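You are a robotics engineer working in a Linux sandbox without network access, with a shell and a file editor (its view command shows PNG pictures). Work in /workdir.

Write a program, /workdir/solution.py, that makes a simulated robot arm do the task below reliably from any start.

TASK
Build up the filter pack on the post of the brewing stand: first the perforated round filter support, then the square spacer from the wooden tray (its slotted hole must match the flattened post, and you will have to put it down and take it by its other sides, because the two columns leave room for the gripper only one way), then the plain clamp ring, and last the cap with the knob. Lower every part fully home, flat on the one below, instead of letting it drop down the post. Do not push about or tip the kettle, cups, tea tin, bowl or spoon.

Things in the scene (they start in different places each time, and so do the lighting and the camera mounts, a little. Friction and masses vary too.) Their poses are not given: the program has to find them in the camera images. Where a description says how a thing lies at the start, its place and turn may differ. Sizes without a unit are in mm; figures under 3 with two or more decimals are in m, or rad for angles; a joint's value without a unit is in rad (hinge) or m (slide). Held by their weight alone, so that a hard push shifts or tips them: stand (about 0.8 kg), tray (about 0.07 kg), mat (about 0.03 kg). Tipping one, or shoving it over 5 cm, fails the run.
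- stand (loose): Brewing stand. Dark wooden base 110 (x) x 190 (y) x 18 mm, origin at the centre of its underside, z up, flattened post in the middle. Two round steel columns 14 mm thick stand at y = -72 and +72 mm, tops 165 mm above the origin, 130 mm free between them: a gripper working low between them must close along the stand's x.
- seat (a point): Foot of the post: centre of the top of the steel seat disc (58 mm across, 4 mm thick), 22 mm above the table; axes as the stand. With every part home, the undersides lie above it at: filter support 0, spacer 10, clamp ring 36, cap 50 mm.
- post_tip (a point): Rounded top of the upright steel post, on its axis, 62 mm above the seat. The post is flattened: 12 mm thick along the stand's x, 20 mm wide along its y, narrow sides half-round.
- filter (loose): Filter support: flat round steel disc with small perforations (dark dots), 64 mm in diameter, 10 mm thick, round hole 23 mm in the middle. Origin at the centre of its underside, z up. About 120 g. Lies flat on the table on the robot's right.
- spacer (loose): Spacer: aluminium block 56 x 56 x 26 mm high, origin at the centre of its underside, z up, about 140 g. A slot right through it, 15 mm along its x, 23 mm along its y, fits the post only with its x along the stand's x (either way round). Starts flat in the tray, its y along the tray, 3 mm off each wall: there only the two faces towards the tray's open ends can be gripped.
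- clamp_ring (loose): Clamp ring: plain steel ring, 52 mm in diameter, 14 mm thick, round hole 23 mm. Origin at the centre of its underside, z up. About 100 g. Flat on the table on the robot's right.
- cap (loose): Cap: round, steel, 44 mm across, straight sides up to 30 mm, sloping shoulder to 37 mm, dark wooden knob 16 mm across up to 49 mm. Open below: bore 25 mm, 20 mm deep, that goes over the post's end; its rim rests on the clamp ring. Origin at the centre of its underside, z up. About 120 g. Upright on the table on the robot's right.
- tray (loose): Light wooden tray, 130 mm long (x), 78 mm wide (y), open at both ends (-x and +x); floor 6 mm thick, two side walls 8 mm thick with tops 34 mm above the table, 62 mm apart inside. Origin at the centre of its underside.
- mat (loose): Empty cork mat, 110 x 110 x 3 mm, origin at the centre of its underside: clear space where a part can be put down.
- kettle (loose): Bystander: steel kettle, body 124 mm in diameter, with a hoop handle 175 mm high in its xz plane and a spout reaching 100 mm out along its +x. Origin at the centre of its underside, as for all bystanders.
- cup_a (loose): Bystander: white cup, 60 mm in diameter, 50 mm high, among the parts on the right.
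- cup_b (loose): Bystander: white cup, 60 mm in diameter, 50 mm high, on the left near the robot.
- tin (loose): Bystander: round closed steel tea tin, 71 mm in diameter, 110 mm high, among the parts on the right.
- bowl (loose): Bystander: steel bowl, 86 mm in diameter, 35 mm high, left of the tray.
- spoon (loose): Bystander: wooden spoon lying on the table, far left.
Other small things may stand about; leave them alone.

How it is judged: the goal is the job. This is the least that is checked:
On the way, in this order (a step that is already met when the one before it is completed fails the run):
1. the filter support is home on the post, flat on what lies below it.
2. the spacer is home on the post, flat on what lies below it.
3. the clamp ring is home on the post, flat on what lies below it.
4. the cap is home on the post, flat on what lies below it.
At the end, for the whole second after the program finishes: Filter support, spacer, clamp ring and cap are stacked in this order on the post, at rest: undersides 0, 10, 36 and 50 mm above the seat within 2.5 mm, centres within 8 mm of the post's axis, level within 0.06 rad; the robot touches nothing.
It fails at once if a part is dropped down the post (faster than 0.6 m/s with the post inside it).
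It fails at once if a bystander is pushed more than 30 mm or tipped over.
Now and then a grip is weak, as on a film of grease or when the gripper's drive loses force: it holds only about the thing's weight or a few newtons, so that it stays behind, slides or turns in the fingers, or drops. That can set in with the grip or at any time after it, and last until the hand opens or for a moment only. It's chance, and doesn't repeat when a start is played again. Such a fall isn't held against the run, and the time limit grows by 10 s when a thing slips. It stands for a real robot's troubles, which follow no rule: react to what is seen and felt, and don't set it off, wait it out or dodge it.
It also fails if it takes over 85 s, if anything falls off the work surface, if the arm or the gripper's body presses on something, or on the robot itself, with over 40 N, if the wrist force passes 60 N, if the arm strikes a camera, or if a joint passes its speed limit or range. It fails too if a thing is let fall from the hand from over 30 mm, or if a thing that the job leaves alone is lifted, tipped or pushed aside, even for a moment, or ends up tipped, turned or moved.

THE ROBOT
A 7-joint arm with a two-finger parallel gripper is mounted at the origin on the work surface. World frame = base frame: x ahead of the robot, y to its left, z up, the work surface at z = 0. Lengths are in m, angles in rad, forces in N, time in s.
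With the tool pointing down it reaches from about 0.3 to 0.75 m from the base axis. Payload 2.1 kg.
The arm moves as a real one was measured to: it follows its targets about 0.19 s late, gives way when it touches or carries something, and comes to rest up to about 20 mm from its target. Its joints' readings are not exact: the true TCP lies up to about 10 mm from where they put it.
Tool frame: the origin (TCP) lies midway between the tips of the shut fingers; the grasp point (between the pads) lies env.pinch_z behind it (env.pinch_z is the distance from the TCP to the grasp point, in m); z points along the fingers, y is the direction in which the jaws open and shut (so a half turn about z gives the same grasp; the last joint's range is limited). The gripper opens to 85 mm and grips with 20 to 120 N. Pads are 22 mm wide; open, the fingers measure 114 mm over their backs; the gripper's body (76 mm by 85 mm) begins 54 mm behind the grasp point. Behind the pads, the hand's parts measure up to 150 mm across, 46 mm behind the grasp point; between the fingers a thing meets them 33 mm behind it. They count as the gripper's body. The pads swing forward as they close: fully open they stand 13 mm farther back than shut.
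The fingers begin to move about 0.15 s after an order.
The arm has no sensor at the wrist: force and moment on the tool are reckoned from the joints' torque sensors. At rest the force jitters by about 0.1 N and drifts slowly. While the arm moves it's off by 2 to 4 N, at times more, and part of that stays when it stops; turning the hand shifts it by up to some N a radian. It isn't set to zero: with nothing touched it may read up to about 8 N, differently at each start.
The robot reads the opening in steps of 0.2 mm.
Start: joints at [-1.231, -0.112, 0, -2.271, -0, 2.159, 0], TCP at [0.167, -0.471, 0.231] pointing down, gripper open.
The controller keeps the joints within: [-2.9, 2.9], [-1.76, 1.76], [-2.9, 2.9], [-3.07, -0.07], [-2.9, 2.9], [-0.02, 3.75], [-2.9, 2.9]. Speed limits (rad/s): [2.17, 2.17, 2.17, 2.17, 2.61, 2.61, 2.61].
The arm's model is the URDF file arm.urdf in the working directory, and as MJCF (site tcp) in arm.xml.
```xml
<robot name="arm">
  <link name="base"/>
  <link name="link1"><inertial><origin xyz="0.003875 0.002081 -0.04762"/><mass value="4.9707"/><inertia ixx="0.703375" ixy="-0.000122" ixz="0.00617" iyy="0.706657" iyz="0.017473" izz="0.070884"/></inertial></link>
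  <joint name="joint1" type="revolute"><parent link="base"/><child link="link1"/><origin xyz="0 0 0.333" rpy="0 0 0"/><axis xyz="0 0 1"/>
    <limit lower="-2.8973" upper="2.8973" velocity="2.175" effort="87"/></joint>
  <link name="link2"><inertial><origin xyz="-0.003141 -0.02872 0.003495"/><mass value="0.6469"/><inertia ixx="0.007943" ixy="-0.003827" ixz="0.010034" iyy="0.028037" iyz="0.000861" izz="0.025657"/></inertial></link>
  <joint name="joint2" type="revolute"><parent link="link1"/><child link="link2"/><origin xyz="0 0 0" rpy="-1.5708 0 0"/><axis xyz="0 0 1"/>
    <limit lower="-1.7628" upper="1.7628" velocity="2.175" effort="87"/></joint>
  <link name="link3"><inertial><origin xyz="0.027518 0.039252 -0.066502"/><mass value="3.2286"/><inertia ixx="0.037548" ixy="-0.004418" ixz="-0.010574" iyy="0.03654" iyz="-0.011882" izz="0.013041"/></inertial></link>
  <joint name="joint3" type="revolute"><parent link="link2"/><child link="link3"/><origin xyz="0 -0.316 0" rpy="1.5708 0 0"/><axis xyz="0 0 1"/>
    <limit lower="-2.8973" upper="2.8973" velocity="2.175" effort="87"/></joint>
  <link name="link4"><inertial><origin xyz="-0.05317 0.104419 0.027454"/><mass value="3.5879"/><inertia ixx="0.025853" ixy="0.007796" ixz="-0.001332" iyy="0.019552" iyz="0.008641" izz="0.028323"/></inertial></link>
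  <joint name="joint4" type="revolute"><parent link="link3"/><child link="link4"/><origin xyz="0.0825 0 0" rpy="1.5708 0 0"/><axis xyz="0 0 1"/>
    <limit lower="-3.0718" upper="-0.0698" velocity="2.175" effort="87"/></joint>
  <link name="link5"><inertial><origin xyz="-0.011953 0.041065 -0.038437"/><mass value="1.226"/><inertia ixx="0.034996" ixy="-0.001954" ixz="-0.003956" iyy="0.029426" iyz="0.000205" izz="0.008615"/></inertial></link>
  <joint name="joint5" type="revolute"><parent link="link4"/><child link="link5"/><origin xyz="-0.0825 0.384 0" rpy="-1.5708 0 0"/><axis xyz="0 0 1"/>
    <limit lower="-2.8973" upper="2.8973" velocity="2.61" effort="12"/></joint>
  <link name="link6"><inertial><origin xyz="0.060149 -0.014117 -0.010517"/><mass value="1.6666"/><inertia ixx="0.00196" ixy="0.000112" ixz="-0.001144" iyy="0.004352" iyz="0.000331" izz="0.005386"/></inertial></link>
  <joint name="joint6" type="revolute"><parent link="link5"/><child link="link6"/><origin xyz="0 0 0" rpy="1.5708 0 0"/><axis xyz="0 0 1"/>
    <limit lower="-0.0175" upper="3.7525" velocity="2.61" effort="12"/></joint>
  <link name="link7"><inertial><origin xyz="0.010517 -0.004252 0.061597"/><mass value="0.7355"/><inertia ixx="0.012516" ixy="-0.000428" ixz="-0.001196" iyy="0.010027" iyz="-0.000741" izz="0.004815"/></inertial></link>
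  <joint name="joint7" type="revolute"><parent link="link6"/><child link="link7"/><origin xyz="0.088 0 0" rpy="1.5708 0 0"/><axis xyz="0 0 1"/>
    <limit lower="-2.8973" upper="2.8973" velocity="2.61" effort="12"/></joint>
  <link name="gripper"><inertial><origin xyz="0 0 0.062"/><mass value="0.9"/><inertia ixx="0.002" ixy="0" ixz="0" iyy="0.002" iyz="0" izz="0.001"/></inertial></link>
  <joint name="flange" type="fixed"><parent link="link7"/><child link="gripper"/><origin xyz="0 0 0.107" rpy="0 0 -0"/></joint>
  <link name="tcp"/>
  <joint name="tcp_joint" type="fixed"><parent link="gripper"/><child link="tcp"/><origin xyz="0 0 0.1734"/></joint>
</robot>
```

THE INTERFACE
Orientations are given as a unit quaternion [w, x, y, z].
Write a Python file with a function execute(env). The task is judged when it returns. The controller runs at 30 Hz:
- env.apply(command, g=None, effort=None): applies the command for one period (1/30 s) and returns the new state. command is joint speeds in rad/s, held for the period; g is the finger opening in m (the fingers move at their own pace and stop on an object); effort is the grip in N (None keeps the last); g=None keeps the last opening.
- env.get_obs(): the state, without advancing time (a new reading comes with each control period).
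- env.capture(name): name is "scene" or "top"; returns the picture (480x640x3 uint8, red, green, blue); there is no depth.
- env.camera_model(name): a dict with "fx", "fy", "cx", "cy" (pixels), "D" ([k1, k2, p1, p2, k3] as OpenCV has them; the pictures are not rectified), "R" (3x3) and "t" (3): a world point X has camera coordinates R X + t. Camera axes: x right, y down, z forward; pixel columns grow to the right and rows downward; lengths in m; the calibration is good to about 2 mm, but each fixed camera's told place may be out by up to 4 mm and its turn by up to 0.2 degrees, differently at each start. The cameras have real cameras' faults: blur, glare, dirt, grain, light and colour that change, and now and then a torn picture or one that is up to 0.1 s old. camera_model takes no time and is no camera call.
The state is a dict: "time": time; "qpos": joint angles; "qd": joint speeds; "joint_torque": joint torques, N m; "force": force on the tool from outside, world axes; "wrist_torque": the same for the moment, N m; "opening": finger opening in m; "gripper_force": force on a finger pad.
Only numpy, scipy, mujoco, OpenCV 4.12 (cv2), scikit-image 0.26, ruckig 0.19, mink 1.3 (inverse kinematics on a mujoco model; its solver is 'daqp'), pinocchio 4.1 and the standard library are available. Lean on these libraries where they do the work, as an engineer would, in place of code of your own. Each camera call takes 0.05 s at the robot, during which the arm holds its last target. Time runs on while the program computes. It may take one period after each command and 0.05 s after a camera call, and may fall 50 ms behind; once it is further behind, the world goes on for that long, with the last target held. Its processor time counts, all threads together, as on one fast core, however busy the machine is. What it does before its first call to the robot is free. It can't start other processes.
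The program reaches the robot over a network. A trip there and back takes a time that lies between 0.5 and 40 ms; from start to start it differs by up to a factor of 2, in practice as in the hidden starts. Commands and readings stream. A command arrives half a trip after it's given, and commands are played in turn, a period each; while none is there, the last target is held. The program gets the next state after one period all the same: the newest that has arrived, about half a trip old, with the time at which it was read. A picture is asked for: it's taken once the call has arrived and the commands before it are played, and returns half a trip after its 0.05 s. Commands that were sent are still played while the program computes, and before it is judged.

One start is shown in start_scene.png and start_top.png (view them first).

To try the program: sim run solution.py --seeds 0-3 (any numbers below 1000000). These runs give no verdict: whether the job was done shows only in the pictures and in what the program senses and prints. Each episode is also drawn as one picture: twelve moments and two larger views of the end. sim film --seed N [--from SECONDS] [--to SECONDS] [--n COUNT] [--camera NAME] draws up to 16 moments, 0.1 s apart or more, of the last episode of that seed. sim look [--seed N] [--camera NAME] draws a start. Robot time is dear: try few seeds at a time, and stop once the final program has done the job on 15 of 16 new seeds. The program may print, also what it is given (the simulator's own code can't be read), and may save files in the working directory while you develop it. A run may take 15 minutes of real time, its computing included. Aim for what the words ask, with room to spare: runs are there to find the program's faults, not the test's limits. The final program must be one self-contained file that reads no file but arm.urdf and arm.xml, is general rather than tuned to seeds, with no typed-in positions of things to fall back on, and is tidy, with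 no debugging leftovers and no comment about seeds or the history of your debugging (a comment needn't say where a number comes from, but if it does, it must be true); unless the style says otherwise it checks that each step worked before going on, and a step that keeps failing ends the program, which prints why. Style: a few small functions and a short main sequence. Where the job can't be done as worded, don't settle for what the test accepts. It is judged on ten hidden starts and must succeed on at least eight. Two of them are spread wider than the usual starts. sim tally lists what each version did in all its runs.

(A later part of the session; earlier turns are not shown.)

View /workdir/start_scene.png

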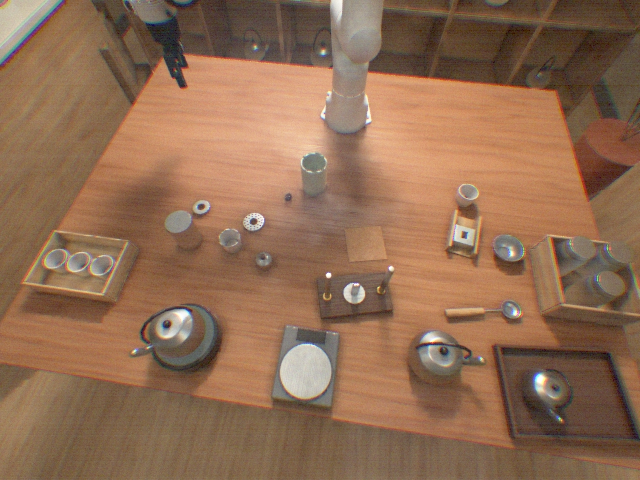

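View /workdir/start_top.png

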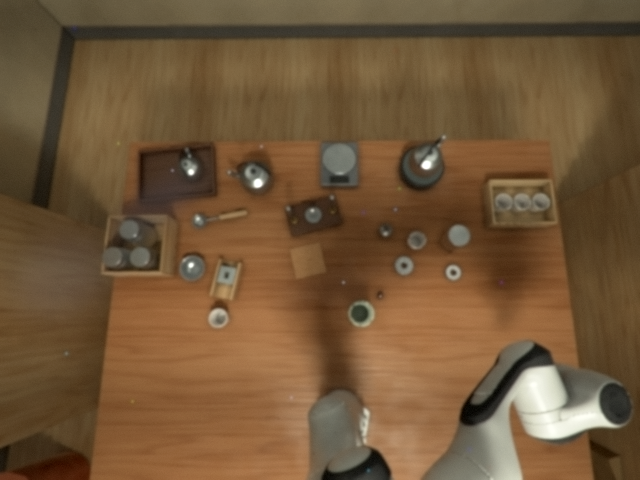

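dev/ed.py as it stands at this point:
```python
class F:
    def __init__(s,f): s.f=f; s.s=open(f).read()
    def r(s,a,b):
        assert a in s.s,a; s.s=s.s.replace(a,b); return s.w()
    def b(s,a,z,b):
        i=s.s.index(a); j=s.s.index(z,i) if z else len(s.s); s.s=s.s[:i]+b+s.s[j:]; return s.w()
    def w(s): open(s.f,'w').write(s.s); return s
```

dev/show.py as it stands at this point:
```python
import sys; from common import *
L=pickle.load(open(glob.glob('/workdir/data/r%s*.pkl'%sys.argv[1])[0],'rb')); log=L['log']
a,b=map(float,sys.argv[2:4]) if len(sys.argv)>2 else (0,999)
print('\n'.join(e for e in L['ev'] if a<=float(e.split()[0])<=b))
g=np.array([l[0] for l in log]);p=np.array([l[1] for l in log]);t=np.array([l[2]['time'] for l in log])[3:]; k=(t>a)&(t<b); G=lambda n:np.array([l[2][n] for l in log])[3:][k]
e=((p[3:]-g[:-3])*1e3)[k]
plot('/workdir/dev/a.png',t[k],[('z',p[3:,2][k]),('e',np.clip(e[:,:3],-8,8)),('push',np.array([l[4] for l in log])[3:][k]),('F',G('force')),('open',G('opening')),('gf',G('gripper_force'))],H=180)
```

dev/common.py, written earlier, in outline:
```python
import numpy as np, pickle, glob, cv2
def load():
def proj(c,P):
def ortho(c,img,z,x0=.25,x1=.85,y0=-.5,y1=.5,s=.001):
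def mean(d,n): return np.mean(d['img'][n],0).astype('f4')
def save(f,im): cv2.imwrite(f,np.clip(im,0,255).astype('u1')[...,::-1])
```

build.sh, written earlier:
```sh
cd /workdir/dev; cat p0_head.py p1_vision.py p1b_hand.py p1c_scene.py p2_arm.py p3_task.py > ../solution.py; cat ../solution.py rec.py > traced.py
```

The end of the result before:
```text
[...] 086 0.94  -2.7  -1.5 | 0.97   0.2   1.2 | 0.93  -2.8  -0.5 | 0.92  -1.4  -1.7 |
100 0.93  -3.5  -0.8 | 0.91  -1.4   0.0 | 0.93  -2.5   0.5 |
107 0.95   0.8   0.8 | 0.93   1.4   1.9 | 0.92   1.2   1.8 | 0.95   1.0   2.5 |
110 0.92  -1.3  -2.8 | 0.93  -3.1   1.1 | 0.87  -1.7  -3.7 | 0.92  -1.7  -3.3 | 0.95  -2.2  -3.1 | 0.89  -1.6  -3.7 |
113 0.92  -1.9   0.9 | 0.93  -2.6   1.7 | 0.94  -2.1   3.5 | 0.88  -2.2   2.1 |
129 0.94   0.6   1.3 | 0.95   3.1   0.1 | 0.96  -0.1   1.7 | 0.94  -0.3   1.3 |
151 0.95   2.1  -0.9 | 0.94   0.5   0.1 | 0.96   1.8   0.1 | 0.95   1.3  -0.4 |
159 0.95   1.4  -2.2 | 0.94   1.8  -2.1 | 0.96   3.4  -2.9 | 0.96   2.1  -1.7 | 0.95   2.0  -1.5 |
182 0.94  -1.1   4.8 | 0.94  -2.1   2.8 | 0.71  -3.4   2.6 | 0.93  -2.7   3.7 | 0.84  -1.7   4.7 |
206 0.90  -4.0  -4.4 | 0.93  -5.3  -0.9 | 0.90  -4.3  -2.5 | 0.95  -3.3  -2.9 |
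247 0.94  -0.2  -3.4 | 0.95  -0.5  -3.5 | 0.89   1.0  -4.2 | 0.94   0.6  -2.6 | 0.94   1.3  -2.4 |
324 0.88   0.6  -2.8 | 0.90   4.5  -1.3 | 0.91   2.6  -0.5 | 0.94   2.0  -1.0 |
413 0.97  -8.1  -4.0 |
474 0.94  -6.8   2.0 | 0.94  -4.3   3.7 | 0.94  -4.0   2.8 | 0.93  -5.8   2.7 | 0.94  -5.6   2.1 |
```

```bash
cd /workdir/dev; python - <<'E'
from ed import F
a=F('p2_arm.py')
a.r("and a shift of the whole arm against the scene camera.","then the scene camera's shift (x, y, z), turn and scale.").r("readings then","readings, then").r("-0.5, 1.1]","-0.5, 1.1, 0, 0]").r("5, 5, 2.5]","5, 5, 2, 2.5, 4]").r("[1.5, 1.5, 1.5, 1.5, 3, 3, 10,","[1, 1, 1, 1, 1, 1, 1,")
a.r("        return self.data.site_xpos[0] + self.error[7:], self","        position = self.data.site_xpos[0]\n        return position + camera_effects(position) @ self.error[7:], self")
a.r('        return np.c_[self.kinematics(self.state["qpos"])[2][:3], np.eye(3)]','        position, _, jacobian = self.kinematics(self.state["qpos"])\n        return np.c_[jacobian[:3], camera_effects(position)]')
a.r("self.doubt[7:, 7:] +=","self.doubt[7:10, 7:10] +=").r("(0.4 * MM) ** 2","(0.3 * MM) ** 2")
a.r("class Arm:",'''def camera_effects(position):
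    """How a point seems to move per unit of the camera's shift, turn and scale."""
    x, y = position[0] - 0.55, position[1]
    return np.array([[1, 0, 0, -y, x], [0, 1, 0, x, y], [0, 0, 1, 0, 0]])


class Arm:''')
F('p0_head.py').r("from scipy.linalg import block_diag\n","")
E
cat > inj.py <<'E'

_ex2=execute
def execute(env):
    import json
    plan=json.load(open('dev/inj.json')).get(('%07d'%(abs(env.camera_model('top')['t'][0])*1e8))[:3],[]); S={}; G=globals()
    def wrapf(n):
        f=G[n]
        def w(arm,scene,name,u):
            S.update(arm=arm,scene=scene,name=name,fn=n,st=scene.poses['stand'].copy(),t0=arm.state['time'])
            for p in list(plan):
                if p[:2]==['bias',name] and n=='thread': plan.remove(p); scene.poses['stand']=scene.poses['stand']+[p[2]*MM,p[3]*MM,0,0]
            try: return f(arm,scene,name,u)
            finally: S['fn']=None
        G[n]=w
    wrapf('thread'); wrapf('put_on_mat')
    class P:
        def __getattr__(s,n): return getattr(env,n)
        def apply(s,c,g,e):
            for p in list(plan):
                if S.get('fn') and p[1]==S['name'] and ((p[0]=='near' and S['fn']=='thread' and np.linalg.norm((S['arm'].goal-S['st'])[:2])<p[2]) or (p[0]=='time' and S['arm'].state['time']-S['t0']>p[2])): plan.remove(p); S['n']=8
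            if S.get('n',0)>0: S['n']-=1; g=PARTS[S['name']].width+.001
            return env.apply(c,g,e)
    _ex2(P())
E
echo 'cat traced.py inj.py > injected.py' >> build.sh
echo '{"086":[["bias","filter",5,-6],["bias","spacer",-6,3]],"107":[["near","cap",0.2]],"001":[["near","clamp_ring",0.08]],"129":[["near","filter",0.07]]}' > inj.json; sh build.sh; cd ..; sim run dev/injected.py --seeds 100,101,102,104
```

```text
seed 100: ran (63.63 s, 2.23 s of it while the program computed)
  peaks (forces smoothed over 0.04 s; joint_speed as a share of its limit): {'wrist_N': 10.17, 'joint_speed': 0.69}
  printed:
    filter is home at 18.8 s
    spacer is home at 39.0 s
    clamp_ring is home at 51.0 s
    cap is home at 62.2 s
    log 0868510 spirals 1
    dips [] post ['0.20', '1.32', '0.27', '0.62'] fingers ['0.92', '0.95', '0.93', '0.96', '0.92', '0.92'] rejected 0
seed 101: ran (69.23 s, 2.29 s of it while the program computed)
  peaks (forces smoothed over 0.04 s; joint_speed as a share of its limit): {'wrist_N': 12.26, 'joint_speed': 0.69}
  printed:
    filter is home at 16.6 s
    spacer is home at 35.6 s
    clamp_ring is home at 46.3 s
    cap: the part slipped out of the fingers; looking again
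    cap is home at 67.8 s
    log 1076072 spirals 0
    dips [52, 53] post ['0.64', '1.18', '0.29', '0.06', '0.45'] fingers ['0.95', '0.95', '0.94', '0.92', '0.92', '0.95', '0.94'] rejected 0
seed 102: ran (61.93 s, 2.19 s of it while the program computed)
  peaks (forces smoothed over 0.04 s; joint_speed as a share of its limit): {'wrist_N': 12.84, 'joint_speed': 0.69}
  printed:
    filter is home at 17.3 s
    spacer is home at 37.6 s
    clamp_ring is home at 49.9 s
    cap is home at 60.5 s
    log 0012204 spirals 0
    dips [45, 46] post ['1.43', '1.95', '0.45', '0.73'] fingers ['0.95', '0.95', '0.88', '0.93', '0.96', '0.96'] rejected 0
seed 104: ran (59.19 s, 2.33 s of it while the program computed)
  peaks (forces smoothed over 0.04 s; joint_speed as a share of its limit): {'wrist_N': 12.9, 'joint_speed': 0.73}
  printed:
    filter: the part slipped out of the fingers; looking again
    filter is home at 14.9 s
    spacer is home at 36.6 s
    clamp_ring is home at 47.4 s
    cap is home at 57.8 s
    log 1296993 spirals 0
    dips [11, 12] post ['0.62', '0.75', '0.04', '0.14'] fingers ['0.96', '0.96', '0.94', '0.95', '0.97', '0.95'] rejected 0
seed 100 drawn, picture: /workdir/pics/film_75_100.png
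seed 101 drawn, picture: /workdir/pics/film_75_101.png
seed 102 drawn, picture: /workdir/pics/film_75_102.png
seed 104 drawn, picture: /workdir/pics/film_75_104.png
4 run
```

```bash
cd /workdir; python dev/show.py 129 | grep -e refine -e search -e onpost -e 'lower True'; python dev/show.py 001 43 50;  python dev/show.py 086 12 40; sim film --seed 104 --from 11 --to 12.6 --n 8
```

View /workdir/dev/a.png

View /workdir/pics/film_75_104.png

```text
6.4 refine 8 0.84 [-0.1 -0.   0.  -1.2]
6.4 refine 3 0.84 [0.  0.1 0.  0. ]
7.9 lower True [  395.8  -209.    -12.8 -1832.2] floor -20.5 dev [0.5 0.1 8.3 0.4]
15.3 refine 8 0.84 [-0.   0.   0.  -0.3]
15.3 search filter 0.73 [579. 483.   0.   0.]
15.3 search filter 0.95 [546.  18.   0.   0.]
15.4 search filter 0.41 [555. 162.   3.   0.]
15.4 search filter 0.38 [462. 297.   6.   0.]
15.4 search filter 0.50 [663. -66.  18.   0.]
15.4 onpost filter 0.022 0.62
19.3 refine 12 0.79 [0.2 0.2 0.  0.3]
19.4 refine 3 0.83 [ 0.   0.1  0.  -9.8]
20.7 lower True [ 425.7  314.5   -3.4 1541.2] floor -8.4 dev [ 1.6  0.9  8.2 -2.6]
25.1 lower True [ 567.6  194.     2.4 2613.1] floor -9.4 dev [ 1.9  0.5 10.4 -4.9]
28.6 lower True [ 568.6  194.2   -6.2 1040.7] floor -11.0 dev [ 0.9  0.2  8.7 -1.7]
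36.6 refine 12 0.73 [-0.3 -0.   0.   1. ]
36.6 onpost spacer 0.032 0.75
38.6 refine 16 0.86 [ 1.7  1.2  0.  -2.2]
38.6 refine 3 0.91 [-0.2 -0.3  0.   0. ]
39.9 lower True [ 546.5 -182.3   -7.7 1698.2] floor -12.9 dev [ 0.9 -0.5  8.9 -3.5]
47.4 refine 16 0.72 [-2.1 -1.1  0.   3.1]
47.4 onpost clamp_ring 0.058 0.04
49.6 refine 20 0.81 [1.1 0.7 0.  2.5]
49.6 refine 3 0.80 [-0.  -0.5  0.   0. ]
51.0 lower True [ 531.8 -344.4   -5.5 1828.3] floor -10.7 dev [ 0.9 -0.4  9.8 -4.3]
57.8 refine 20 0.71 [-0.  -0.   0.   0.3]
57.8 onpost cap 0.072 0.14
43.0 == close 0.0009628357712946638 open 49.9
47.1 lower False [ 600.8   34.2   74.7 1428. ] floor 75.0 dev [-0.  -0.4  4.2 -4.6]
47.3 lower False [ 600.7   34.3   67.6 1428. ] floor 69.0 dev [-0.1 -0.3  7.6 -4.6]
47.8 lower True [ 602.    34.5   56.3 1428.1] floor 54.0 dev [ 1.2 -0.1 11.1 -4.5]
48.3 == thread True open 70.0
49.9 refine 16 0.74 [-0.5 -0.2  0.  -1.5]
49.9 onpost clamp_ring 0.058 0.45
13.3 lower True [  615.9   -54.7    79.6 -1893.1] floor 72.1 dev [ 0.4 -0.6  8.7 -5.3]
15.4 == feel_for_hole True open 60.7
16.2 lower False [  612.2   -55.3    29.1 -1891.6] floor 30.1 dev [-1.6  0.1  5.6 -0.6]
16.7 lower True [  612.8   -55.2    18.  -1891.6] floor 15.1 dev [-1.   0.2  8.5 -0.7]
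17.2 == thread True open 82.1
18.8 refine 8 0.59 [ -2.4  -1.3   0.  -10. ]
18.9 onpost filter 0.022 0.20
21.4 fingers 0.96
21.4 learn True [ 3.2 -2.3]
21.5 refine 12 0.68 [-1.6 -1.5  0.  -7. ]
21.5 refine 3 0.77 [0.1 0.1 0.  5.2]
22.8 lower True [ 618.1  369.5   -3.  -808.1] floor -8.4 dev [ 1.3  0.7  9.4 -4.7]
22.8 learn True [0.1]
23.7 == straddle True open 73.9
24.4 == close -1.1245319037626184e-05 open 55.1
27.4 lower True [ 518.4  135.5   -1.2 -528.2] floor -9.0 dev [ 3.3  0.7 14.4 -4.6]
27.9 == put_on_mat None open 73.9
31.0 lower True [ 519.3  135.8   -6.1 1040.4] floor -11.0 dev [ 0.9  0.3  8.9 -2.2]
31.0 learn True [0.1]
31.9 == straddle True open 73.9
32.5 == close 0.00015335360751193676 open 55.1
35.9 lower False [ 610.4  -53.8   75.4 1241.9] floor 75.8 dev [ 2.5 -1.2  8.2 -4.9]
36.5 lower False [ 609.2  -53.4   42.5 1242. ] floor 43.8 dev [ 1.3 -0.8  7.8 -4.8]
36.9 lower True [ 609.4  -53.3   31.7 1242. ] floor 28.8 dev [ 1.5 -0.8  8.5 -4.9]
37.4 == thread True open 73.9
39.0 refine 12 0.60 [ 2.2 -1.9  0.  -1. ]
39.0 onpost spacer 0.032 1.32
picture: /workdir/pics/part_1_104.png
```

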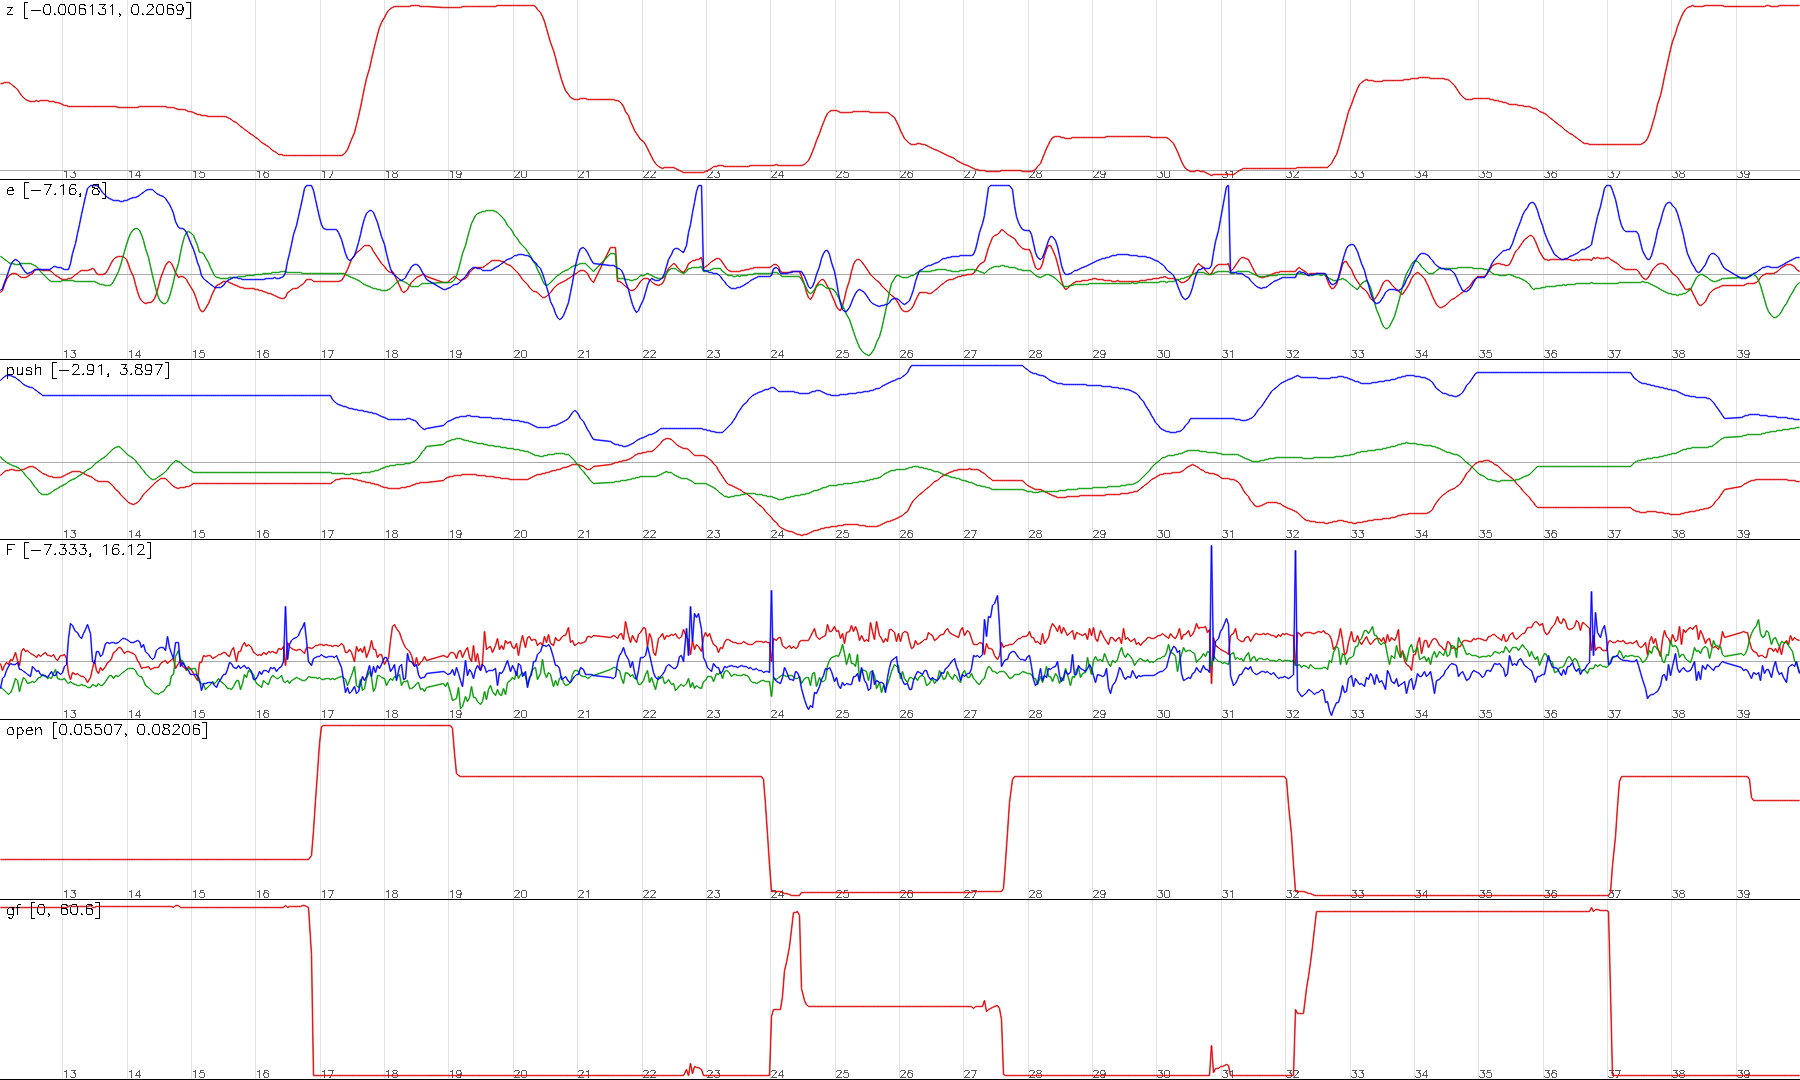

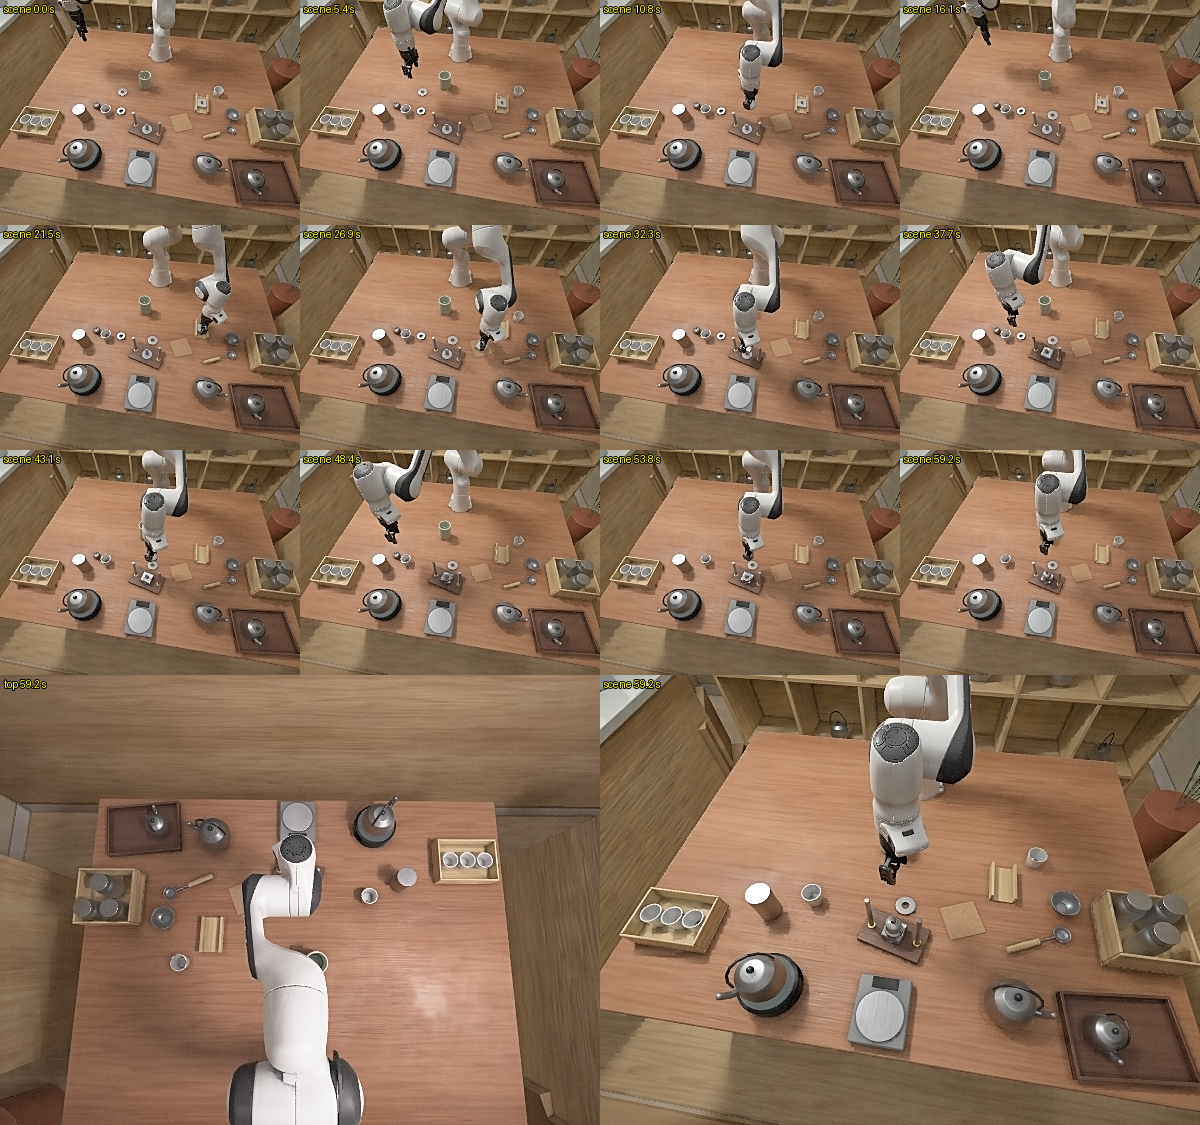

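```bash
cd /workdir/dev; python - <<'E'
from ed import F
s=F('p1c_scene.py')
s.b("    def find_again","    def on_post",'''    def find_again(self, name, last_seen):
        """Look for a lost part with the arm out of the way; it may have dropped onto the post."""
        views = [View(self.env, "scene"), View(self.env, "top", self.top_shift)]
        self.backdrop, self.vacated = views[0], []
        self.poses.pop(name, None)
        self.follow_stand(views[0], [])
        score, pose = self.best_loose_match(views, name, last_seen)
        height, evidence = self.on_post(views[0], name, posed(SHAPES[name], pose) if score > 0.6 else [])
        if score < 0.78 and evidence > (0.2 if score > 0.6 else 0.04):
            if height == PARTS[name].home:
                return self.accept(name, views[0], [])
            pose = self.poses["stand"] + (0, 0, height, 0)
        elif score < 0.55:
            raise StepFailed(f"the {name} is nowhere to be seen")
        turns = (0, np.pi / 2) if name == "spacer" else (0,)
        self.poses[name] = max((self.fit(views, name, pose + (0, 0, 0, t)) for t in turns), key=lambda f: f[0])[1]

    def best_loose_match(self, views, name, last_seen):
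        """The likeliest (score, pose) of a part off the post, leaving out look-alikes that were always there."""
        known = self.all_but("stand", "tray", "mat") + self.things("stand")[2:]
        region, floor = REACH & ~near(self.poses["stand"], 0.02), self.floor()
        for score, look_alike in search(self.first_views, name, REACH, self.first_things, count=6):
            region &= ~near(look_alike, 0.04 * (score > 0.6 and np.linalg.norm((look_alike - last_seen)[:2]) > 0.15))
        matches = [(score - 0.4 * max(np.linalg.norm((pose - last_seen)[:2]) - 0.15, 0), pose)
                   for level in np.unique(floor)
                   for score, pose in search(views, name, region & (floor == level), known, level, count=3)]
        return max(matches, key=lambda match: match[0])

''')
s.r("        return heights[now.argmax()], (now - evidence(*self.before))[now.argmax()]","        return heights[now.argmax()], min(now.max() + 0.35, (now - evidence(*self.before))[now.argmax()])")
s.r("quality > 0.6","quality > 0.5").r("    def floor(",'''    def follow_stand(self, view, hand):
        self.follow(view, "stand", hand + self.all_but("stand", "mat") + posed(PACK, self.poses["stand"]), least=0.35)

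    def floor(''')
t=F('p3_task.py')
t.r('scene.follow(view, "stand", hand + scene.all_but("stand") + posed(PACK, scene.poses["stand"]), least=0.3)','scene.follow_stand(view, hand)').r('scene.follow(view, "stand", hand + scene.all_but("stand"))','scene.follow_stand(view, hand)')
t.b("    if not arm.lower(tip[2]","    arm.move(at_height(arm.goal, over",'''    entered = not arm.lower(tip[2] - 0.008, 0.025) or feel_for_hole(arm, tip, tip[2] - 0.007)
    if entered and seat(arm, home):
        release(arm, name)
        return True
''')
t.r("def thread(",'''def seat(arm, home):
    """Lower the part down the post; True if it comes to bear near the TCP height that means home."""
    arm.lower(home + 0.012, 0.06, YIELDING)
    if not arm.lower(home - 0.008, 0.025, YIELDING):
        return False
    if arm.pose[2] > home + 0.0025:
        press_flat(arm)
    return arm.pose[2] < home + 0.012  # a part that has slid down in the fingers gets home before the hand does


def thread(''')
F('inj.py').r("width+.001","width+.005").r("S['n']=8","S['n']=10")
E
echo '{"086":[["time","spacer",0.6]],"107":[["near","spacer",0.05]],"001":[["near","clamp_ring",0.05]],"129":[["near","filter",0.07]]}' > inj.json; sh build.sh; cd ..; sim run dev/injected.py --seeds 100,101,102,104
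cat > dev/ends.py <<'E'
import sys; from common import *
T=[]
for k in sys.argv[1:]:
    L=pickle.load(open(glob.glob('/workdir/data/r%s*.pkl'%k)[0],'rb')); V=L['views']; u=proj(L['cams']['scene'],L['poses']['stand'][:3]+[-.03,.04,0])
    idx=[i-1 for i,v in enumerate(V) if v[1]=='top'][1:2]+[max(i for i,v in enumerate(V) if v[1]=='scene')]
    T.append(np.vstack([cv2.resize(cv2.getRectSubPix(V[i][2],(250,150),tuple(u)),None,fx=2,fy=2,interpolation=cv2.INTER_CUBIC) for i in(idx[0],idx[-1])]))
save('/workdir/dev/a.png',np.hstack(T))
E
python dev/ends.py 086 107 001 129
```

View /workdir/dev/a.png

```text
seed 100: ran (67.0 s, 2.25 s of it while the program computed)
  peaks (forces smoothed over 0.04 s; joint_speed as a share of its limit): {'wrist_N': 10.27, 'joint_speed': 0.69}
  printed:
    filter is home at 17.7 s
    spacer: the part slipped out of the fingers; looking again
    spacer is home at 42.3 s
    clamp_ring is home at 54.3 s
    cap is home at 65.6 s
    log 0868510 spirals 0
    dips [12, 24, 25] post ['0.45', '-0.06', '1.33', '0.27', '0.64'] fingers ['0.92', '0.95', '0.93', '0.96', '0.98', '0.92', '0.92'] rejected 0
seed 101: ran (69.63 s, 2.48 s of it while the program computed)
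  peaks (forces smoothed over 0.04 s; joint_speed as a share of its limit): {'wrist_N': 12.01, 'joint_speed': 0.69}
  printed:
    filter is home at 16.6 s
    spacer: the part slipped out of the fingers; looking again
    spacer is home at 46.5 s
    clamp_ring is home at 57.2 s
    cap is home at 68.2 s
    log 1076072 spirals 0
    dips [31] post ['0.60', '-0.10', '1.12', '0.26', '0.49'] fingers ['0.95', '0.95', '0.94', '0.92', '0.89', '0.92', '0.96'] rejected 0
seed 102: ran (74.19 s, 2.08 s of it while the program computed)
  peaks (forces smoothed over 0.04 s; joint_speed as a share of its limit): {'wrist_N': 12.85, 'joint_speed': 0.69}
  printed:
    filter is home at 17.1 s
    spacer is home at 37.8 s
    clamp_ring: the part slipped out of the fingers; looking again
    clamp_ring is home at 62.2 s
    cap is home at 72.8 s
    log 0012204 spirals 0
    dips [46] post ['0.75', '1.52', '-0.07', '0.40', '0.40'] fingers ['0.95', '0.95', '0.89', '0.93', '0.96', '0.91', '0.96'] rejected 0
seed 104: ran (80.43 s, 2.33 s of it while the program computed)
  peaks (forces smoothed over 0.04 s; joint_speed as a share of its limit): {'wrist_N': 13.12, 'joint_speed': 0.7}
  printed:
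    filter: the part slipped out of the fingers; looking again
    filter: the part slipped out of the fingers; looking again
    filter is home at 37.6 s
    spacer is home at 57.3 s
    clamp_ring is home at 68.1 s
    cap is home at 79.0 s
    log 1296993 spirals 0
    dips [9, 10, 19, 20, 34] post ['-0.51', '-0.47', '0.68', '1.96', '0.55', '0.54'] fingers ['0.96', '0.96', '0.94', '0.94', '0.95', '0.94', '0.96', '0.95'] rejected 0
seed 100 drawn, picture: /workdir/pics/film_79_100.png
seed 101 drawn, picture: /workdir/pics/film_79_101.png
seed 102 drawn, picture: /workdir/pics/film_79_102.png
seed 104 drawn, picture: /workdir/pics/film_79_104.png
4 run
```

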